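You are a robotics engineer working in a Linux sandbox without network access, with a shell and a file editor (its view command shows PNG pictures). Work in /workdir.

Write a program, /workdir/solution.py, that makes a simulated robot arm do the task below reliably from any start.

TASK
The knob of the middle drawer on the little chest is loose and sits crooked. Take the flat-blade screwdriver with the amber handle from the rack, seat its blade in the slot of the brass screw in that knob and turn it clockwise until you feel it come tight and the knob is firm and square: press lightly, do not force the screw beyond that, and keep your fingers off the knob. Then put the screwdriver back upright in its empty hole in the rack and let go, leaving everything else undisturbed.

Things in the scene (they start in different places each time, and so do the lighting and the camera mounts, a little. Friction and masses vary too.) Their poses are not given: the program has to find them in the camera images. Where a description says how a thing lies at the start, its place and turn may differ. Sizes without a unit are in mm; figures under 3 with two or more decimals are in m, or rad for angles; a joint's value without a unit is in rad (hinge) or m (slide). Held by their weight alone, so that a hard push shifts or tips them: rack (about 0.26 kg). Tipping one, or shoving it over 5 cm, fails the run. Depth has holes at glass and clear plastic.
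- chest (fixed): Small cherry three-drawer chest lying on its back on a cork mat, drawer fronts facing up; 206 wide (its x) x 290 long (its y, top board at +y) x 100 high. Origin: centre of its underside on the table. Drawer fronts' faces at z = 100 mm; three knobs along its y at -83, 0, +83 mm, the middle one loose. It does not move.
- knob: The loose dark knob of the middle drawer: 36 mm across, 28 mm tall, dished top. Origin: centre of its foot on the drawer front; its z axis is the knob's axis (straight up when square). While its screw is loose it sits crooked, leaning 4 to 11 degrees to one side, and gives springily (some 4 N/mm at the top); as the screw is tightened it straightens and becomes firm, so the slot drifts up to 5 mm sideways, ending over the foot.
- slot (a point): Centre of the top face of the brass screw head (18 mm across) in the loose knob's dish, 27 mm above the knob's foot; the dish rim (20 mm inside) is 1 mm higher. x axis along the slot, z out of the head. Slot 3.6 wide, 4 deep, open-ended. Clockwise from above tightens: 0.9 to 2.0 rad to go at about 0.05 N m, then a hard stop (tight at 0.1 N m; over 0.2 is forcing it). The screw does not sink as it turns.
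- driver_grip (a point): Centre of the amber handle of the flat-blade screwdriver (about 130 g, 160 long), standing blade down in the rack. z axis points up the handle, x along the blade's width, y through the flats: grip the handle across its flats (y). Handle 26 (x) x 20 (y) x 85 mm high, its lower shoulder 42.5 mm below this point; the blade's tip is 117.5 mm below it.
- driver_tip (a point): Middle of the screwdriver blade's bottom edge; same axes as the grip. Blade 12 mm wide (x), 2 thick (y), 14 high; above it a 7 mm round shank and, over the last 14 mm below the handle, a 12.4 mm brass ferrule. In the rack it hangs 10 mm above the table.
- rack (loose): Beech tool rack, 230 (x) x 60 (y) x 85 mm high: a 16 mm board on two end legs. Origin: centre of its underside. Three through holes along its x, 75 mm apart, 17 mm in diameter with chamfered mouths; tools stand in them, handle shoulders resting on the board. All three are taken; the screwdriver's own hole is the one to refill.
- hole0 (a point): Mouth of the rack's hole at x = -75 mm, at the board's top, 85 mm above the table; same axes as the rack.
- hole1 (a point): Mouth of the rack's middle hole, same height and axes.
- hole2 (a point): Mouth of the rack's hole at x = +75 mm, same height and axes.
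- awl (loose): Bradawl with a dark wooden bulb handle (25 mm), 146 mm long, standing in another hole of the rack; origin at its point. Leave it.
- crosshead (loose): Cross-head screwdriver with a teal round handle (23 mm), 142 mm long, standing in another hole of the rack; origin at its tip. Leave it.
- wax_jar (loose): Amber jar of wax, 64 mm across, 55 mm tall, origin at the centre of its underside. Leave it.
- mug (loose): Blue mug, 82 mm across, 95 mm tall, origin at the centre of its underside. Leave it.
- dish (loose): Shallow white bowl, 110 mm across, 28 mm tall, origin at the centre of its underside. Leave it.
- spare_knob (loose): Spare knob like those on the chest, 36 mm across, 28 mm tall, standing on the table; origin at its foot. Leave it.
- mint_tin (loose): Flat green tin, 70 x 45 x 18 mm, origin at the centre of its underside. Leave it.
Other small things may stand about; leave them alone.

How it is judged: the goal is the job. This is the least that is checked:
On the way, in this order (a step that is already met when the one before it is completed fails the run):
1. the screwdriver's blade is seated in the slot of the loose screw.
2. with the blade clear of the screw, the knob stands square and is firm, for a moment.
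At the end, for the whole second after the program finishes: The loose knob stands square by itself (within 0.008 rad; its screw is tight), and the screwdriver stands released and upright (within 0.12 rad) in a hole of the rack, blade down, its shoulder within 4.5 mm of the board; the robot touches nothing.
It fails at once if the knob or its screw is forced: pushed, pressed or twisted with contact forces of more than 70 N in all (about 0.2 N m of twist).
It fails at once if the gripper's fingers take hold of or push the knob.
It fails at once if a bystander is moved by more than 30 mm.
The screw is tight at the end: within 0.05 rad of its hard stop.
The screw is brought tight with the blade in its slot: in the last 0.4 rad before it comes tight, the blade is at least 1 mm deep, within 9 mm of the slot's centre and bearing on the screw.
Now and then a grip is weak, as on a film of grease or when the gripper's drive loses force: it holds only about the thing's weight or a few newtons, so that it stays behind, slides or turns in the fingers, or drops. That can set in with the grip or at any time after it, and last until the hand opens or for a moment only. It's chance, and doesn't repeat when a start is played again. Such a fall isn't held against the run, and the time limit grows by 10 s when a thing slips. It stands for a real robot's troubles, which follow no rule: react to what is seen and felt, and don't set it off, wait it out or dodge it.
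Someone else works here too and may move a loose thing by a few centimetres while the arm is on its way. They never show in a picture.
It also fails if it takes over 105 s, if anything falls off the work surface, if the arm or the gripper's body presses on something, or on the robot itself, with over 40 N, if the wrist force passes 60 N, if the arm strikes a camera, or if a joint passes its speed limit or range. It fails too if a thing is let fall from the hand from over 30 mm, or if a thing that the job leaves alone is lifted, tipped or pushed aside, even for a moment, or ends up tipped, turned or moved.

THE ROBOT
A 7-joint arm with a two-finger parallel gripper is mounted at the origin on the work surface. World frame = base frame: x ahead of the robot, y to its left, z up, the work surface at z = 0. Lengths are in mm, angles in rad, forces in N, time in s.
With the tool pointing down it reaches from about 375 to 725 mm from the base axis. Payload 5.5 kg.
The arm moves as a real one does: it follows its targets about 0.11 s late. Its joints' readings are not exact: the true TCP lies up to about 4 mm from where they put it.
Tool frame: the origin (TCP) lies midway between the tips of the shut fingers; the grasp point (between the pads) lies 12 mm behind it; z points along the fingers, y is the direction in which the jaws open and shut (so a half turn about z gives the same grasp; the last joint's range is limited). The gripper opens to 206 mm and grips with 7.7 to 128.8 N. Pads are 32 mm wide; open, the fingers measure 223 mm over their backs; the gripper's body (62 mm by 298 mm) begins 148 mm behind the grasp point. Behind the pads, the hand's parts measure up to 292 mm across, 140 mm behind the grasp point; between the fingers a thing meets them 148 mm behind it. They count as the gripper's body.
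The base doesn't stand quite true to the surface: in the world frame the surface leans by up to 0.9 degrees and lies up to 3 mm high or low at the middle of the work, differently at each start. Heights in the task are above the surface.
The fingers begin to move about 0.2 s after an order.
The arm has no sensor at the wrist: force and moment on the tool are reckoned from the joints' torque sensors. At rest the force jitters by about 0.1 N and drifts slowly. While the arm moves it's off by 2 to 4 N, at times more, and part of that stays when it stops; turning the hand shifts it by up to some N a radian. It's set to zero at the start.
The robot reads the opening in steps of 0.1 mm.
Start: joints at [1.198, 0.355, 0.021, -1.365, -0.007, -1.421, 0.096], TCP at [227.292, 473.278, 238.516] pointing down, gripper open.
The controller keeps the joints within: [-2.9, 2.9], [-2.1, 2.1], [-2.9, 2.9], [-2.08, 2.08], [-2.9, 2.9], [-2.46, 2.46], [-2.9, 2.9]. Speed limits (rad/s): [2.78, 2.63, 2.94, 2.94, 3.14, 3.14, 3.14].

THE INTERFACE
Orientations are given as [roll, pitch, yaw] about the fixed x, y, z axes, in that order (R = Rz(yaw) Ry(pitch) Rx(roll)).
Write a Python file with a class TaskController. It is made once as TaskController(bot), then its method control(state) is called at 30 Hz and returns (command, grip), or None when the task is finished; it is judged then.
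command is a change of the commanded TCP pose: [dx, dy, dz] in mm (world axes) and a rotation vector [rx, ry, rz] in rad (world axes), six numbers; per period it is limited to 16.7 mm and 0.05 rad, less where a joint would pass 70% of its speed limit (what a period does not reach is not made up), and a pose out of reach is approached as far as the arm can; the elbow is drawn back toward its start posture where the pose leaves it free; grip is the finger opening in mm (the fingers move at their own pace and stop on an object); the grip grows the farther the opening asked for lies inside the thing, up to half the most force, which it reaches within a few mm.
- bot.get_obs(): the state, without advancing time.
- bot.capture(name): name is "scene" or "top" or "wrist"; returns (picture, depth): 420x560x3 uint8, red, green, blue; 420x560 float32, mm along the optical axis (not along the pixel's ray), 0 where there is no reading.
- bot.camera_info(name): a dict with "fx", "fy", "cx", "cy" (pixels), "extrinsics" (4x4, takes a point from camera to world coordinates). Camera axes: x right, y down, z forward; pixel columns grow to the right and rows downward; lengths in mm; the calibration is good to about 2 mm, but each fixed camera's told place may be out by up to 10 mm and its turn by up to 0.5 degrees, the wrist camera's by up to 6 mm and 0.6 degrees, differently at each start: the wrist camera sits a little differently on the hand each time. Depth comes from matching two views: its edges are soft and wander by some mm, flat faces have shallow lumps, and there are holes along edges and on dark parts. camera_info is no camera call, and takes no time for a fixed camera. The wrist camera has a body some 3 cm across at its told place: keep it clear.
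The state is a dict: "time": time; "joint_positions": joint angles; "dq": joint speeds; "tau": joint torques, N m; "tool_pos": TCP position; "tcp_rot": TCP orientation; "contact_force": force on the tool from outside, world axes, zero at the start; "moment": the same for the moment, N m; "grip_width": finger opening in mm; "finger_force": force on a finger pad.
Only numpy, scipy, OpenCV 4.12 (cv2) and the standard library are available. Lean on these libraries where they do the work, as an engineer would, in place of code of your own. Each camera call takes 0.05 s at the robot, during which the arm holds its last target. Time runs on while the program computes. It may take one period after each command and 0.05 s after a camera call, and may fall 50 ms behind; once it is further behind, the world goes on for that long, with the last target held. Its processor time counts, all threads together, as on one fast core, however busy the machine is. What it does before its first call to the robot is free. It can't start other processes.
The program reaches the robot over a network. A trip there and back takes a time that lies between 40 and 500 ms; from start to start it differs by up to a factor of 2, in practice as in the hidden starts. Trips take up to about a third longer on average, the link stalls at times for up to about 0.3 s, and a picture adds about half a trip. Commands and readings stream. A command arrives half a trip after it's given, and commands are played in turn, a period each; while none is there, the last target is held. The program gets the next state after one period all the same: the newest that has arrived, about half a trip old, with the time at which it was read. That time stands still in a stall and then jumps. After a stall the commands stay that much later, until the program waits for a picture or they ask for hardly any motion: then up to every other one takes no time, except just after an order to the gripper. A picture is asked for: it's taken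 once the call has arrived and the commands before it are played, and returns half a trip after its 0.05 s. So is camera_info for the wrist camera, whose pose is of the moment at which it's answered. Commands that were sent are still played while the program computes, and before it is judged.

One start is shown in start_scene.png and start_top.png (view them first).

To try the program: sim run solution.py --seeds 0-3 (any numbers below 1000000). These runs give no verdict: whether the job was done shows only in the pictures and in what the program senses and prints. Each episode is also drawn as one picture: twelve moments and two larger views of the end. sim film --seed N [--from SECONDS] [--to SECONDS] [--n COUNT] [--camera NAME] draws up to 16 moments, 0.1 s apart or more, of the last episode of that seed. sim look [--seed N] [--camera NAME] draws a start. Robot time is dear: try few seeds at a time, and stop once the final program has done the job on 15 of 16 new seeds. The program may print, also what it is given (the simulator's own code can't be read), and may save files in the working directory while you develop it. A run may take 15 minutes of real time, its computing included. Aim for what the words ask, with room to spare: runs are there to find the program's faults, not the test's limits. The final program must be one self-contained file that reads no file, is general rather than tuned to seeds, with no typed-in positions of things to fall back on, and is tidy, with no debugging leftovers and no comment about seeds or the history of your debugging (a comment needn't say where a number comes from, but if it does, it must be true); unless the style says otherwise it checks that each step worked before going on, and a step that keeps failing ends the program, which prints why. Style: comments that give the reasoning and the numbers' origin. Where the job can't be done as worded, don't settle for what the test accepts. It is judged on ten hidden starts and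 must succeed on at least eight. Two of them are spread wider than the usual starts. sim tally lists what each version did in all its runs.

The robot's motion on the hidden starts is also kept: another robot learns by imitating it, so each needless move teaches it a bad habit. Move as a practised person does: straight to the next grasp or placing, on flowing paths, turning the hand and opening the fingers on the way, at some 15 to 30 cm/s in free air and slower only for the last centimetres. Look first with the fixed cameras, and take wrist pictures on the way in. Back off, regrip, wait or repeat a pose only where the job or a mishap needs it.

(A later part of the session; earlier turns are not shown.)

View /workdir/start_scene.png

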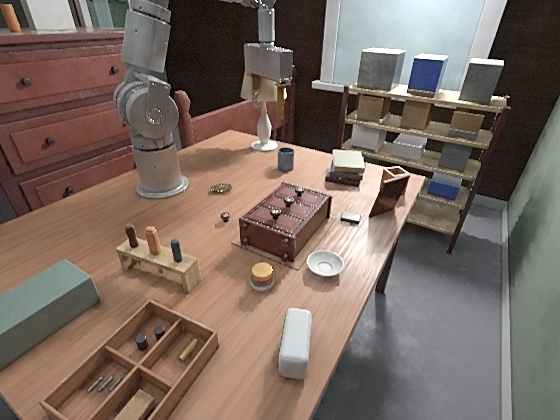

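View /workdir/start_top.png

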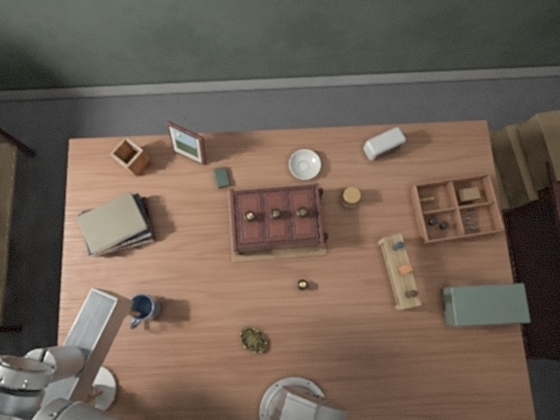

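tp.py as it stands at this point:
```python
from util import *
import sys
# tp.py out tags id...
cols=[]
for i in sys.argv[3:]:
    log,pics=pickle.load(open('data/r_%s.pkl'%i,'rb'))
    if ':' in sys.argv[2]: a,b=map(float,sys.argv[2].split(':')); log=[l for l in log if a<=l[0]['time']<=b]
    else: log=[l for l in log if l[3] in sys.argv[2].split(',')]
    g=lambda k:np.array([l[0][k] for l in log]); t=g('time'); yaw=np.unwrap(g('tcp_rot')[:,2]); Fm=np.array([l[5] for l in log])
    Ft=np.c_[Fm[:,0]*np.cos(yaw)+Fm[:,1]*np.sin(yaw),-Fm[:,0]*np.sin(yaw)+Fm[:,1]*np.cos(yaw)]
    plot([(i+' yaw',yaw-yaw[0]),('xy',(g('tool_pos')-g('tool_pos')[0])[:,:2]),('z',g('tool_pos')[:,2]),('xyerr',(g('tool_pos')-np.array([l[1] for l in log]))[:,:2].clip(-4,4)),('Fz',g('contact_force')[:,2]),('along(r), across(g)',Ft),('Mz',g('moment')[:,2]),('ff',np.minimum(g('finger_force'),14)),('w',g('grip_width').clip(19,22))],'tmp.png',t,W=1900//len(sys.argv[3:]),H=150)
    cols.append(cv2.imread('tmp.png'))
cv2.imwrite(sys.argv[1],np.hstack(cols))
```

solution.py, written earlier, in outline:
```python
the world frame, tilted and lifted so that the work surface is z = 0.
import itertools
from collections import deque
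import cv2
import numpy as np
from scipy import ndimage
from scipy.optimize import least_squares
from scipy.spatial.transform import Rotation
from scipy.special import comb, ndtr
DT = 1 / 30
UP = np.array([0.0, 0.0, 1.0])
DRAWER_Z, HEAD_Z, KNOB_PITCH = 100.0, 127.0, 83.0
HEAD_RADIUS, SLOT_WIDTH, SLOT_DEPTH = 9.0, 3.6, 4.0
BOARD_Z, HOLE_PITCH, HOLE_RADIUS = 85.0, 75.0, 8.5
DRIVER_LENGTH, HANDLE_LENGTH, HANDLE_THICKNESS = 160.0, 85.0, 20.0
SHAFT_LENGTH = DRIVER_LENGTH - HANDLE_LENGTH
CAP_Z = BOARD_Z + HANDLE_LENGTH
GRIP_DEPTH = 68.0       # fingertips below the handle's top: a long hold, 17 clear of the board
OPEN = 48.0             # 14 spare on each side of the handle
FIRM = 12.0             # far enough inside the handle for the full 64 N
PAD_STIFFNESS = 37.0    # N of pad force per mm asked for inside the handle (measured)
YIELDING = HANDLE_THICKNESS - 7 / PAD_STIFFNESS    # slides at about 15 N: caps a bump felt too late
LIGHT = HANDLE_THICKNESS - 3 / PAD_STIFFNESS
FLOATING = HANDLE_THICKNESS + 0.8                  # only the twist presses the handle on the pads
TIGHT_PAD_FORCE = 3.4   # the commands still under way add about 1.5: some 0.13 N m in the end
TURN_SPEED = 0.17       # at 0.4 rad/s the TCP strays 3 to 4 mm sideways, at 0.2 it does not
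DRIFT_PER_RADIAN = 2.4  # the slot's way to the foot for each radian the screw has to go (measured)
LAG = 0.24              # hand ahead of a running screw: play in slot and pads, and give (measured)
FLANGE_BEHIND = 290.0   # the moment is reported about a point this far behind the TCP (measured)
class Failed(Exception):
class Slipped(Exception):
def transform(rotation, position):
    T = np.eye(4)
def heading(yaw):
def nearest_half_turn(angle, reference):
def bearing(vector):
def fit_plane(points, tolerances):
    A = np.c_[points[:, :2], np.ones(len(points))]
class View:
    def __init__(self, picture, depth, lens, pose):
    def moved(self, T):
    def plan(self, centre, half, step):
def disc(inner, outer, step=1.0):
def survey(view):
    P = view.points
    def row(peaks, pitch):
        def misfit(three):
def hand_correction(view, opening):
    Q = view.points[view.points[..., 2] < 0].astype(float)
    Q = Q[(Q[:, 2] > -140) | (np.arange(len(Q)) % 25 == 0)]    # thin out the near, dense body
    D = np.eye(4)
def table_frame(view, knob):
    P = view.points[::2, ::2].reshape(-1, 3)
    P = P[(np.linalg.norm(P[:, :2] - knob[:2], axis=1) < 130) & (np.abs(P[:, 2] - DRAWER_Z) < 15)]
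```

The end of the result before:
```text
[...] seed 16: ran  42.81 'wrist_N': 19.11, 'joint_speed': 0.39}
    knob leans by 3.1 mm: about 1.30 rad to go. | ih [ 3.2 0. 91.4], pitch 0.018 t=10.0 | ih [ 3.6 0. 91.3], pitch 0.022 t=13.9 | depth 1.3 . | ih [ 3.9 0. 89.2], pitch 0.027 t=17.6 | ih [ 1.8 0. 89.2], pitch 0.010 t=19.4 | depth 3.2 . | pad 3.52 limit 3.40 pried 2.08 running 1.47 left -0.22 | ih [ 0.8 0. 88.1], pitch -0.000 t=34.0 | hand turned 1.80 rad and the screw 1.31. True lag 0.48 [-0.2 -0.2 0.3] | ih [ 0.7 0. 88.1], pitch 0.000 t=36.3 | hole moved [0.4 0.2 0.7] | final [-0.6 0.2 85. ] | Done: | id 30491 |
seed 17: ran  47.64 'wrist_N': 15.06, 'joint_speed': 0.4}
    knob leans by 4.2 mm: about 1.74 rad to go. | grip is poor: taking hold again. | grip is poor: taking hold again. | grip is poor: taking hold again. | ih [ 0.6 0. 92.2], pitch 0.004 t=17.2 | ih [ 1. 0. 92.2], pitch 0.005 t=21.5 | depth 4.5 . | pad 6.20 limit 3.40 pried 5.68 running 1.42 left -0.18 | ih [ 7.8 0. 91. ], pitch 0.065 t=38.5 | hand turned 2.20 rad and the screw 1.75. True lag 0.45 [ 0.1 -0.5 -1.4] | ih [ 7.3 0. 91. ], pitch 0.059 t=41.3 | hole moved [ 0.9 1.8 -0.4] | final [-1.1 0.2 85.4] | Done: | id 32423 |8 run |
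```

```bash
cd /workdir; python3 tp.py a.png seat_blade 34602 28945 29624 30491; python3 tp.py b.png 14:32 29904 ; python3 tp.py c.png tighten 34602 32423 30491; sim film --seed 15 --from 16 --to 34 --n 16 --camera wrist
```

View /workdir/a.png

View /workdir/b.png

View /workdir/c.png

View /workdir/pics/part_3_15.png

```text
picture: /workdir/pics/part_3_15.png
```

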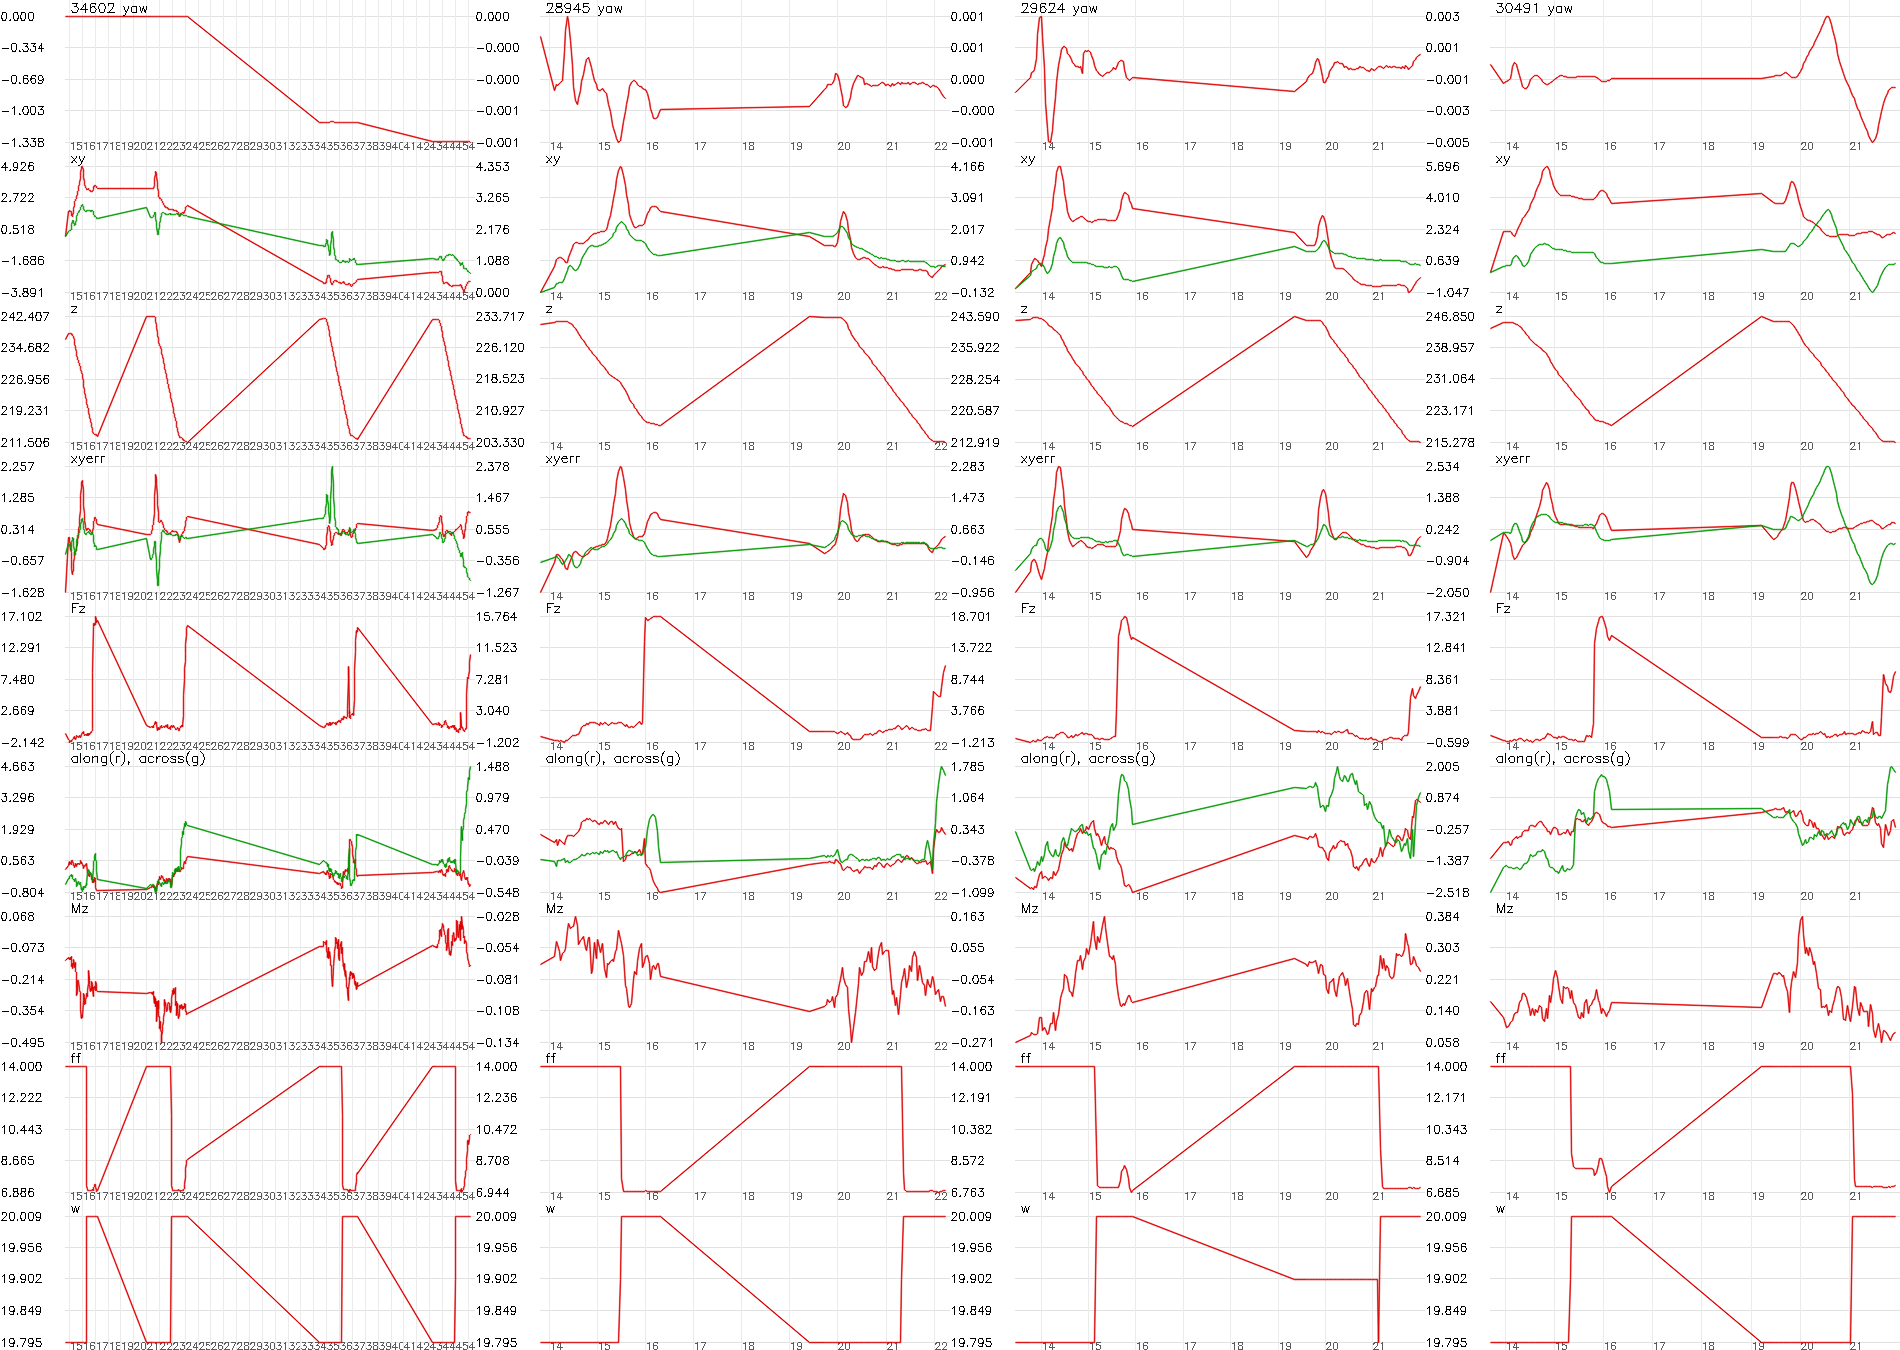

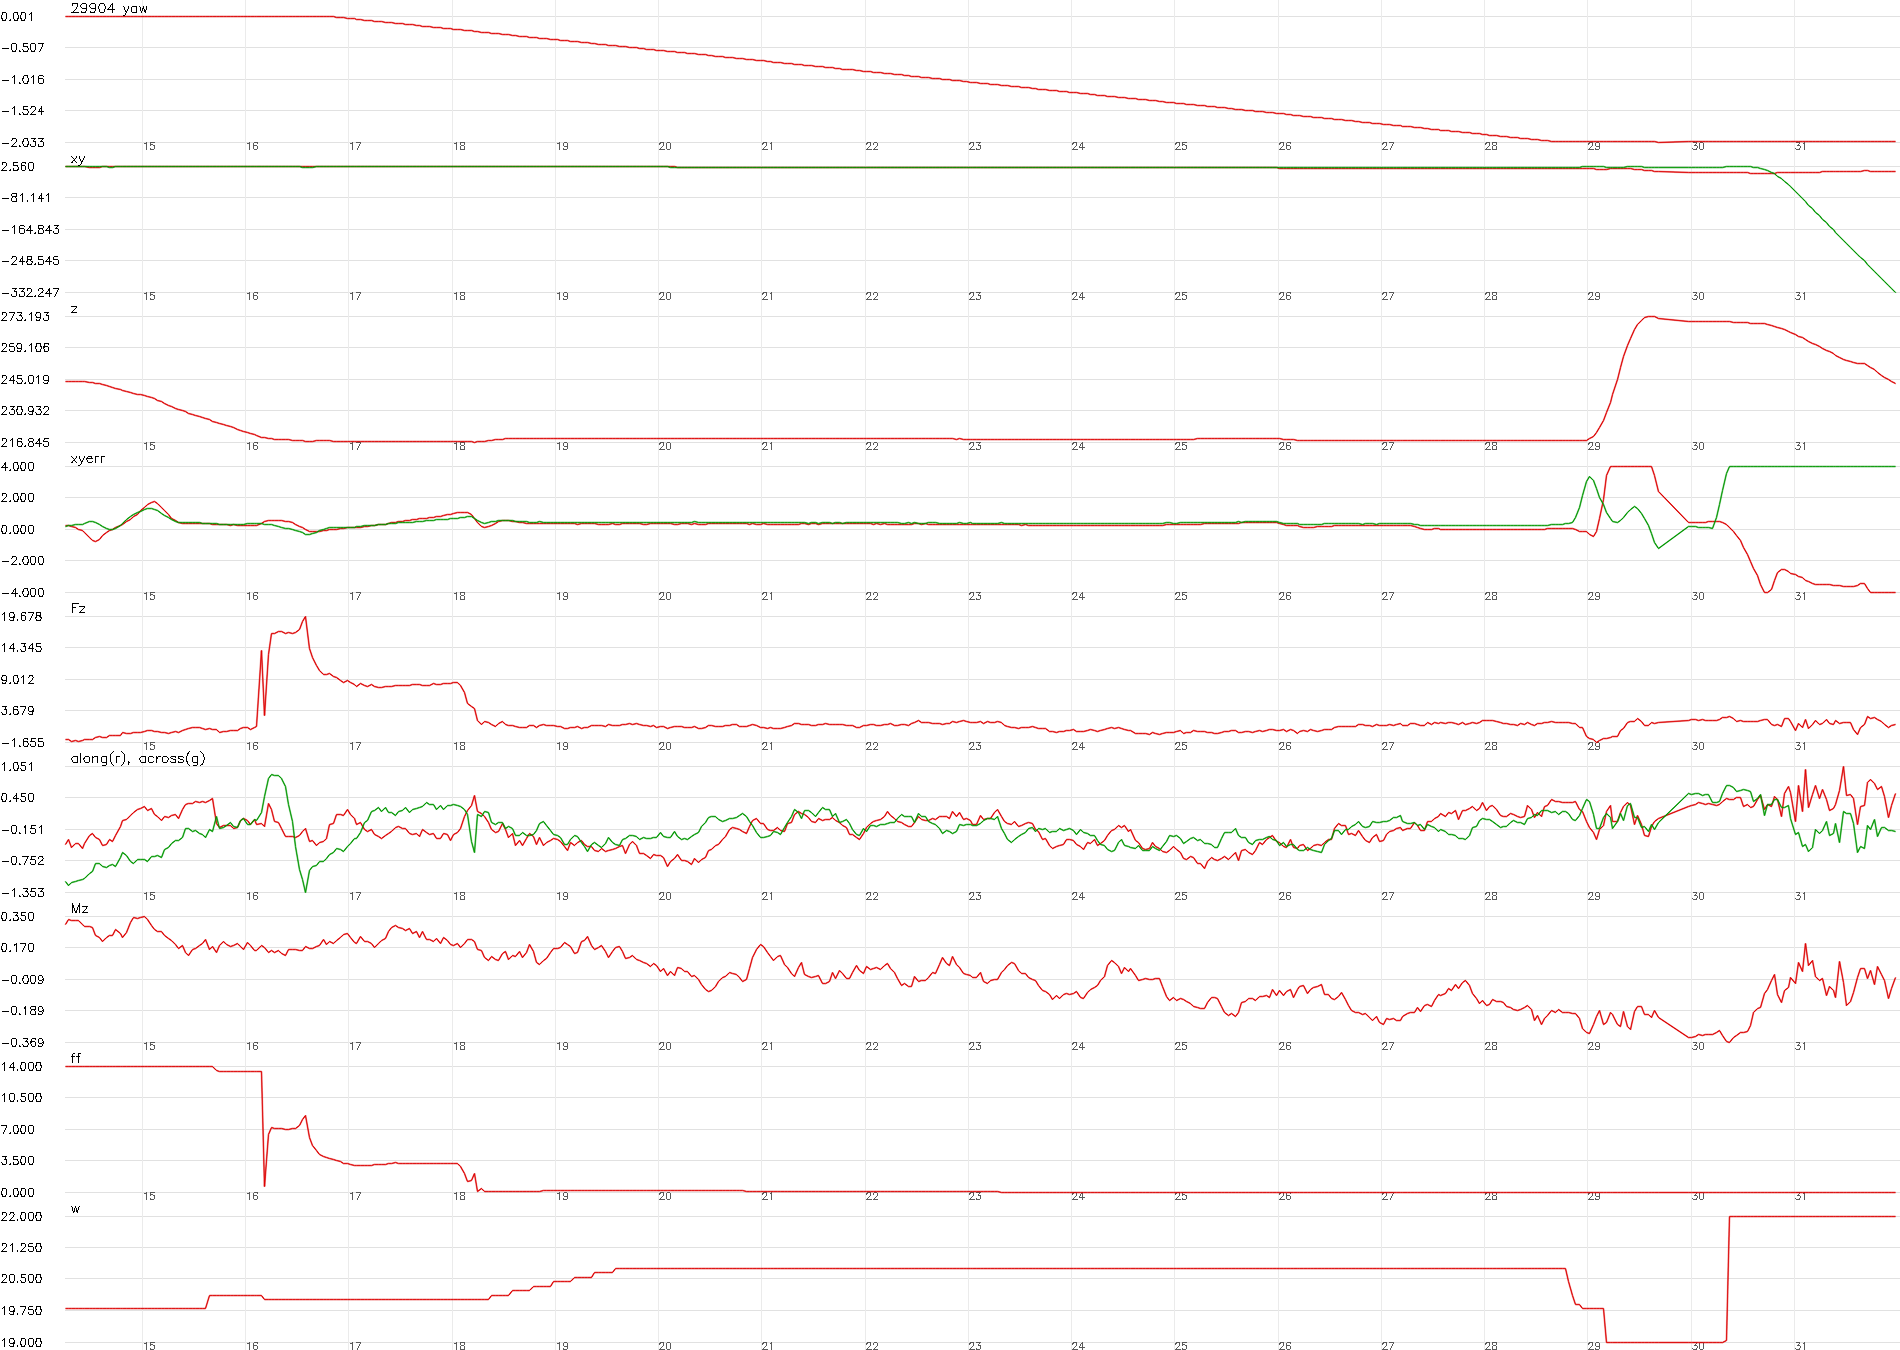

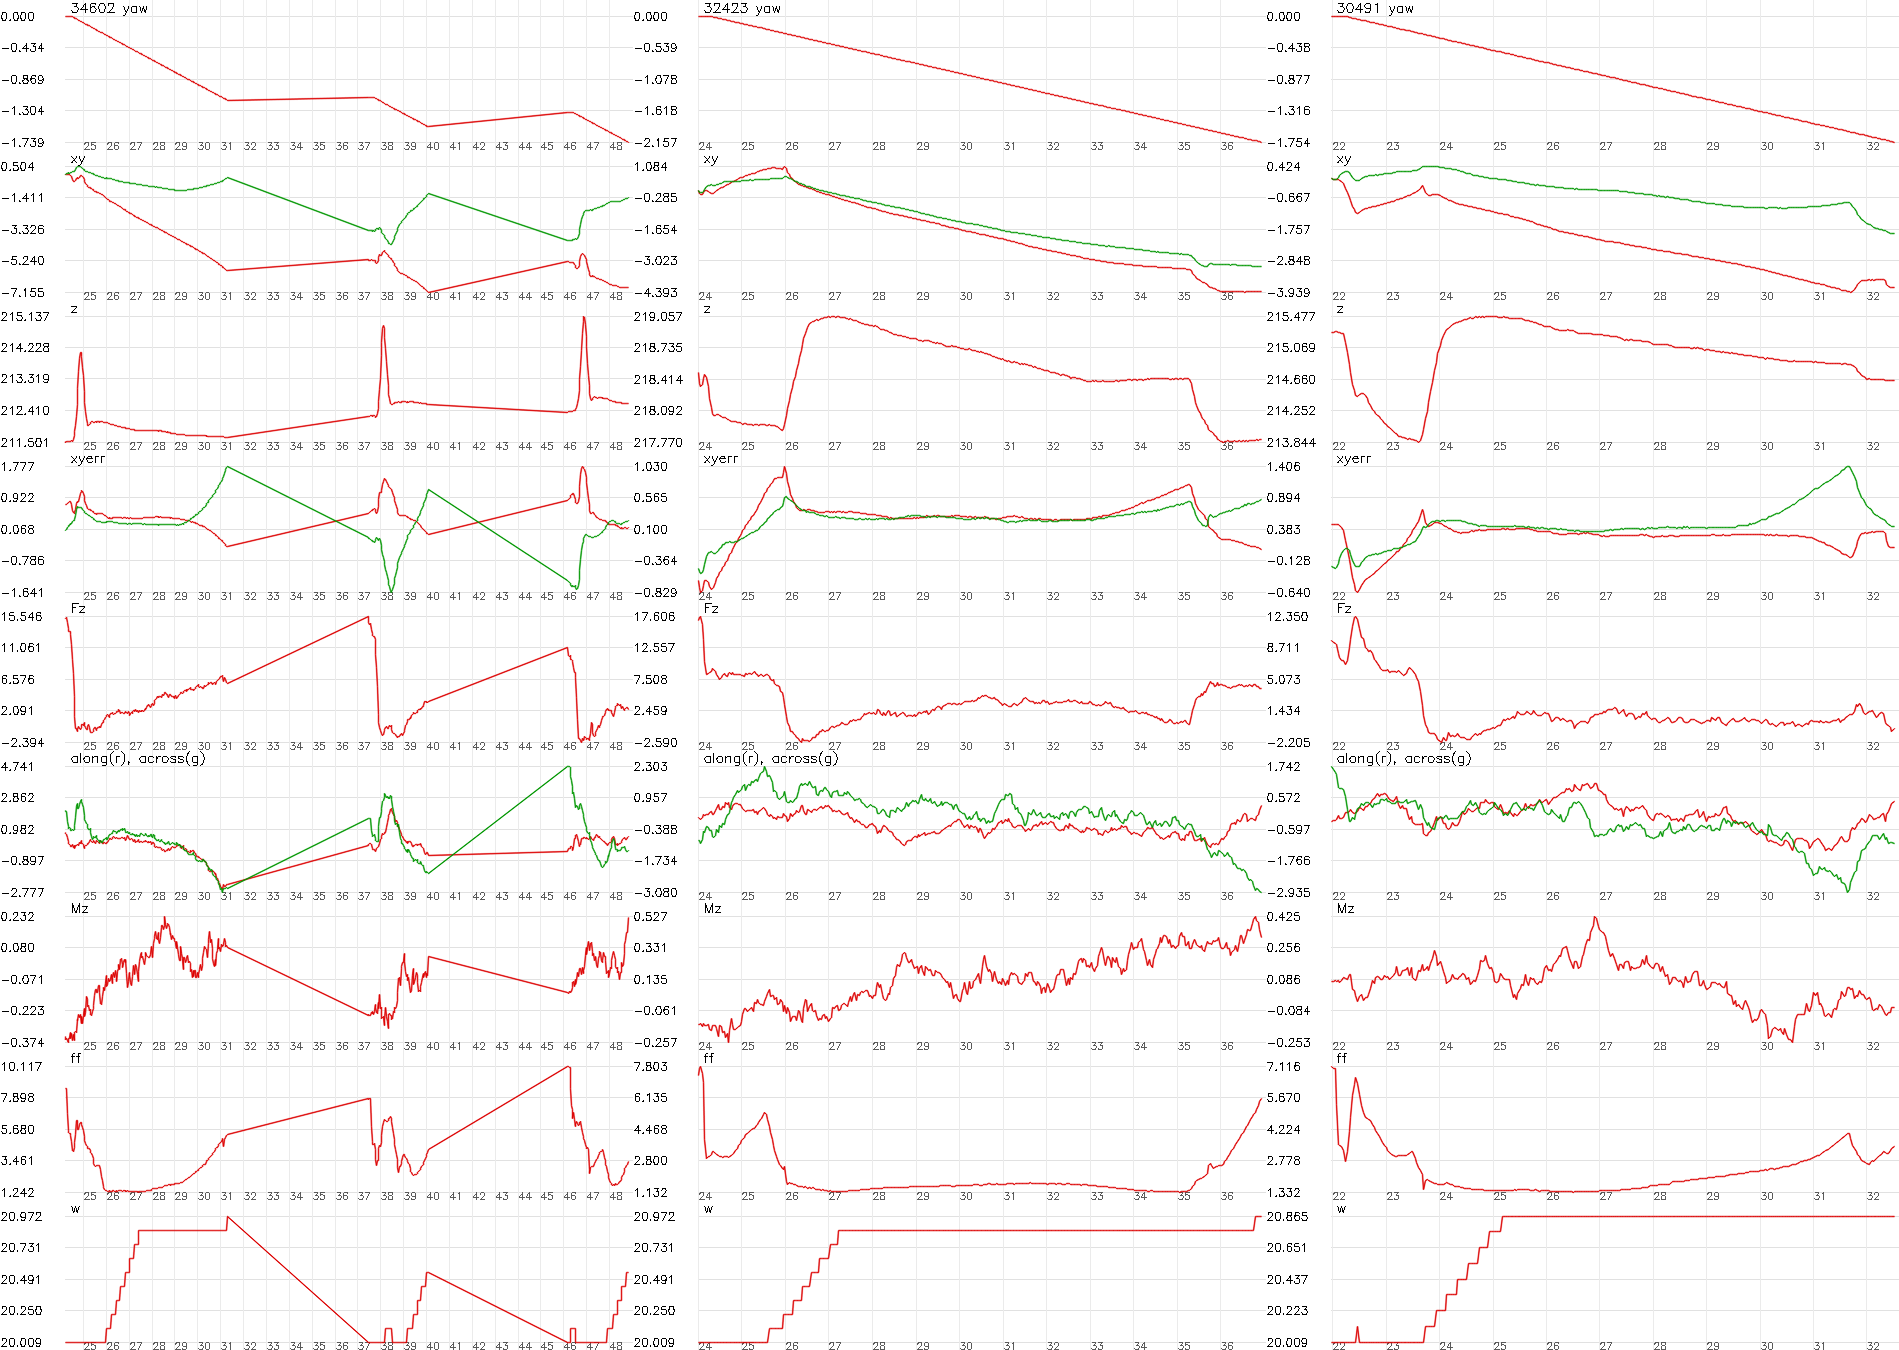

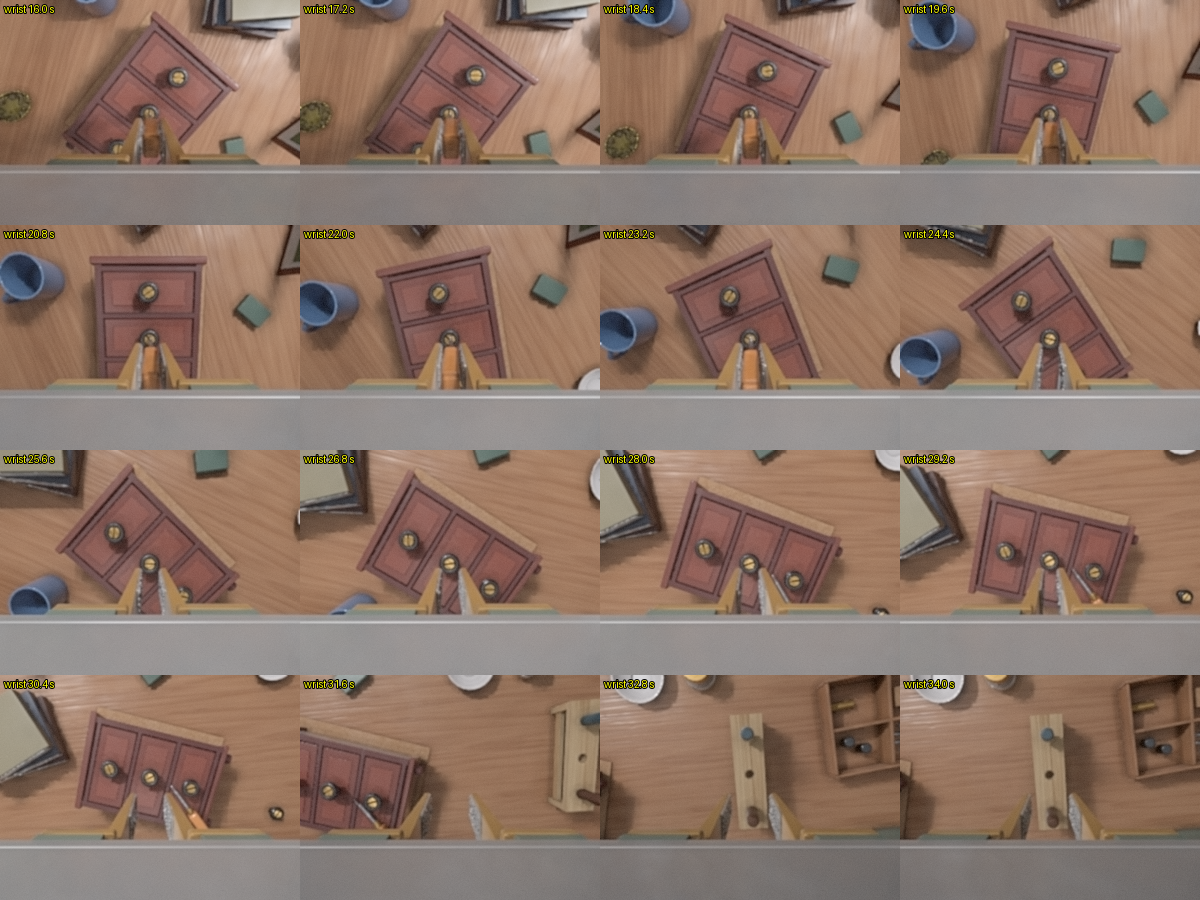

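```bash
cd /workdir; cat > t15.py <<'E'
from solution import *
import pickle,sys,glob
np.set_printoptions(precision=2,suppress=True,linewidth=200,sign=' ')
for i in sys.argv[1:]:
    log,pics=pickle.load(open('data/r_%s.pkl'%i,'rb')); print(i)
    n,im,d,k,st,_,_=pics[0]; kn,h,ry=survey(View(im,d,k,k['extrinsics']))
    tt=np.array([l[0]['time'] for l in log]); Q=np.array([l[0]['joint_positions'] for l in log])
    for n,im,d,k,st,T,X in pics[2:]:
        if n!='look_with_driver' or np.linalg.norm(st['tool_pos'][:2]-kn[1,:2])>40 or st['time']>23: continue
        v=View(im,d,k,T); tip,p=find_held_driver(View(im,d,k,X)); P=T@np.linalg.inv(X)
        r=find_screw(v,kn[1],25,((P@np.r_[tip,1])[:3],bearing(P[:,0])))
        j=np.searchsorted(tt,st['time'])-1
        q=st['joint_positions']; sg=[]
        for a in range(6):
            m=j
            while m>0 and abs(Q[m,a]-q[a])<4e-4: m-=1
            sg.append('+' if q[a]>Q[m,a] else '-')
        print('  t=%.2f (prev %.2f) h=%.0f'%(st['time'],tt[j],(P@np.r_[tip,1])[2]-127),r and r[0],'yaw %.2f'%bearing(P[:,0]),'err before',log[j][0]['tool_pos']-log[j][1],'after',st['tool_pos']-log[j][1],'dq',st['dq'][:6]*1e3,''.join(sg))
E
OMP_NUM_THREADS=1 python3 t15.py 34602 28945 29624 30491 29904 27675 33317
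```

```text
34602
  t=14.92 (prev 14.65) h=24 [ 643.18  209.28  128.18] yaw 2.09 err before [-1.63 -0.48 -1.14] after [-0.06 -0.11  0.11] dq [ 16.07   4.57 -32.09  24.62   9.03  -0.05] ++-+++
  t=18.68 (prev 18.42) h=52 [ 641.9   209.13  127.45] yaw 2.09 err before [ 0.03  2.89 -0.03] after [-0.15  0.91 -0.11] dq [-0.35 -0.15 -0.57 -0.78 -0.16 -0.55] -+++--
  t=19.66 (prev 19.38) h=38 [ 643.18  210.7   127.33] yaw 2.09 err before [-0.77 -1.81 -0.76] after [-1.39 -0.84 -1.26] dq [ 5.52  0.06 -2.99 25.95  4.84  3.87] +---++
  t=21.29 (prev 21.02) h=27 [ 641.88  208.96  127.24] yaw 2.09 err before [ 0.14  0.02  0.48] after [ 0.13 -0.59  0.53] dq [-0.17  0.12 -3.55 -0.15  1.    0.5 ] +---++
28945
  t=14.07 (prev 13.81) h=23 [ 594.73  144.26  128.26] yaw 2.42 err before [-1.27 -0.4  -0.69] after [-0.7  -0.3  -0.35] dq [ 15.98   5.35 -26.54  28.96   6.84   0.08] ++-+++
  t=17.85 (prev 17.57) h=52 [ 593.28  143.73  127.19] yaw 2.42 err before [ 0.38  1.81  0.71] after [-0.19  0.54 -0.39] dq [ 0.16 -1.18 -0.15 -0.33  0.32 -1.29] -+++--
  t=19.69 (prev 19.42) h=26 [ 593.45  143.6   126.77] yaw 2.42 err before [ 0.14  0.12  0.45] after [-0.16  0.01  0.16] dq [ 2.32  1.17 -4.33  0.93  0.48  0.55] ++--++
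29624
  t=13.73 (prev 13.45) h=24 [ 468.58  101.12  127.28] yaw 2.29 err before [-0.96 -0.4  -0.34] after [-0.79 -0.05 -0.31] dq [ 28.95   7.36 -37.71  32.03   4.41   0.73] ++-+++
  t=17.41 (prev 17.20) h=53 [ 466.76   99.75  125.89] yaw 2.29 err before [ 0.43  1.43  1.07] after [ 0.02 -0.12  1.11] dq [ -0.41   4.07 -19.85  -0.7    0.42  -1.83] ---++-
  t=17.82 (prev 17.61) h=52 [ 467.15  100.86  126.06] yaw 2.29 err before [-0.1  -0.74  0.35] after [ 0.08 -1.34  0.12] dq [ 12.     2.86 -13.82  10.2   -0.15   0.69] ++-++-
  t=19.56 (prev 19.35) h=26 [ 466.85  100.78  126.56] yaw 2.29 err before [ 0.35  0.38  1.4 ] after [-0.08  0.25  0.37] dq [ 4.5   4.37 -6.86 -0.54  1.88 -0.15] ++--++
30491
  t=13.92 (prev 13.68) h=24 [ 586.8    80.49  127.92] yaw 2.11 err before [-2.05 -0.17 -1.2 ] after [-0.08  0.14  0.28] dq [ 27.63   7.79 -43.07  24.59  10.18   1.59] ++-+++
  t=17.64 (prev 17.42) h=52 [ 585.5    80.27  126.74] yaw 2.11 err before [ 0.34  1.55  0.32] after [-0.08  1.28 -0.27] dq [-0.66 -0.37  0.45  0.19 -0.35 -2.22] -+++--
  t=19.44 (prev 19.22) h=26 [ 585.2    80.05  126.29] yaw 2.11 err before [ 0.35  0.36  1.68] after [-0.16  0.24  0.29] dq [ 4.01  4.15 -5.56 -0.18  1.49  0.02] ++--++
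29904
  t=14.22 (prev 13.96) h=24 [ 517.96  236.65  127.85] yaw 1.94 err before [-1.77 -0.78 -1.11] after [ 0.09  0.13  0.27] dq [ 24.37   5.69 -34.15  21.23   6.73   0.41] ++-+++
27675
  t=14.36 (prev 13.85) h=29 [ 515.36  184.09  127.16] yaw 2.37 err before [ 0.71 -4.75  0.42] after [ 0.27 -0.17  0.25] dq [ 34.77   9.55 -45.35  11.17   8.21   0.88] ++-+++
  t=18.21 (prev 17.87) h=52 [ 515.    183.64  125.32] yaw 2.37 err before [ 0.71  1.92  1.97] after [-0.02  0.13  0.02] dq [ -0.31   9.69 -17.48   0.8    0.32  -2.42] -+-++-
  t=19.68 (prev 19.38) h=32 [ 515.67  184.19  127.03] yaw 2.37 err before [-0.19 -0.31  0.97] after [ 0.16  0.05  1.56] dq [ 4.38  9.19 -5.34  2.98  0.93  0.25] ++-+++
33317
  t=14.01 (prev 13.80) h=29 [ 527.21  186.76  126.54] yaw 2.13 err before [-0.27 -0.69  0.31] after [ 0.15 -0.04  0.43] dq [ 40.47  11.47 -56.68  15.95  14.16   0.38] ++-+++
  t=20.26 (prev 20.05) h=48 [ 525.99  186.6   126.14] yaw 1.82 err before [ 1.41  1.59  0.45] after [ 0.75  0.66  0.37] dq [  0.48  -4.44   7.57 -13.82  -3.86  -1.93] --+---
  t=21.62 (prev 21.40) h=31 [ 526.8   186.78  126.44] yaw 2.06 err before [ 0.41 -1.87  1.59] after [ 1.24 -2.25  2.14] dq [14.94  5.45 -7.54  2.12 -0.2   1.62] +--+-+
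```

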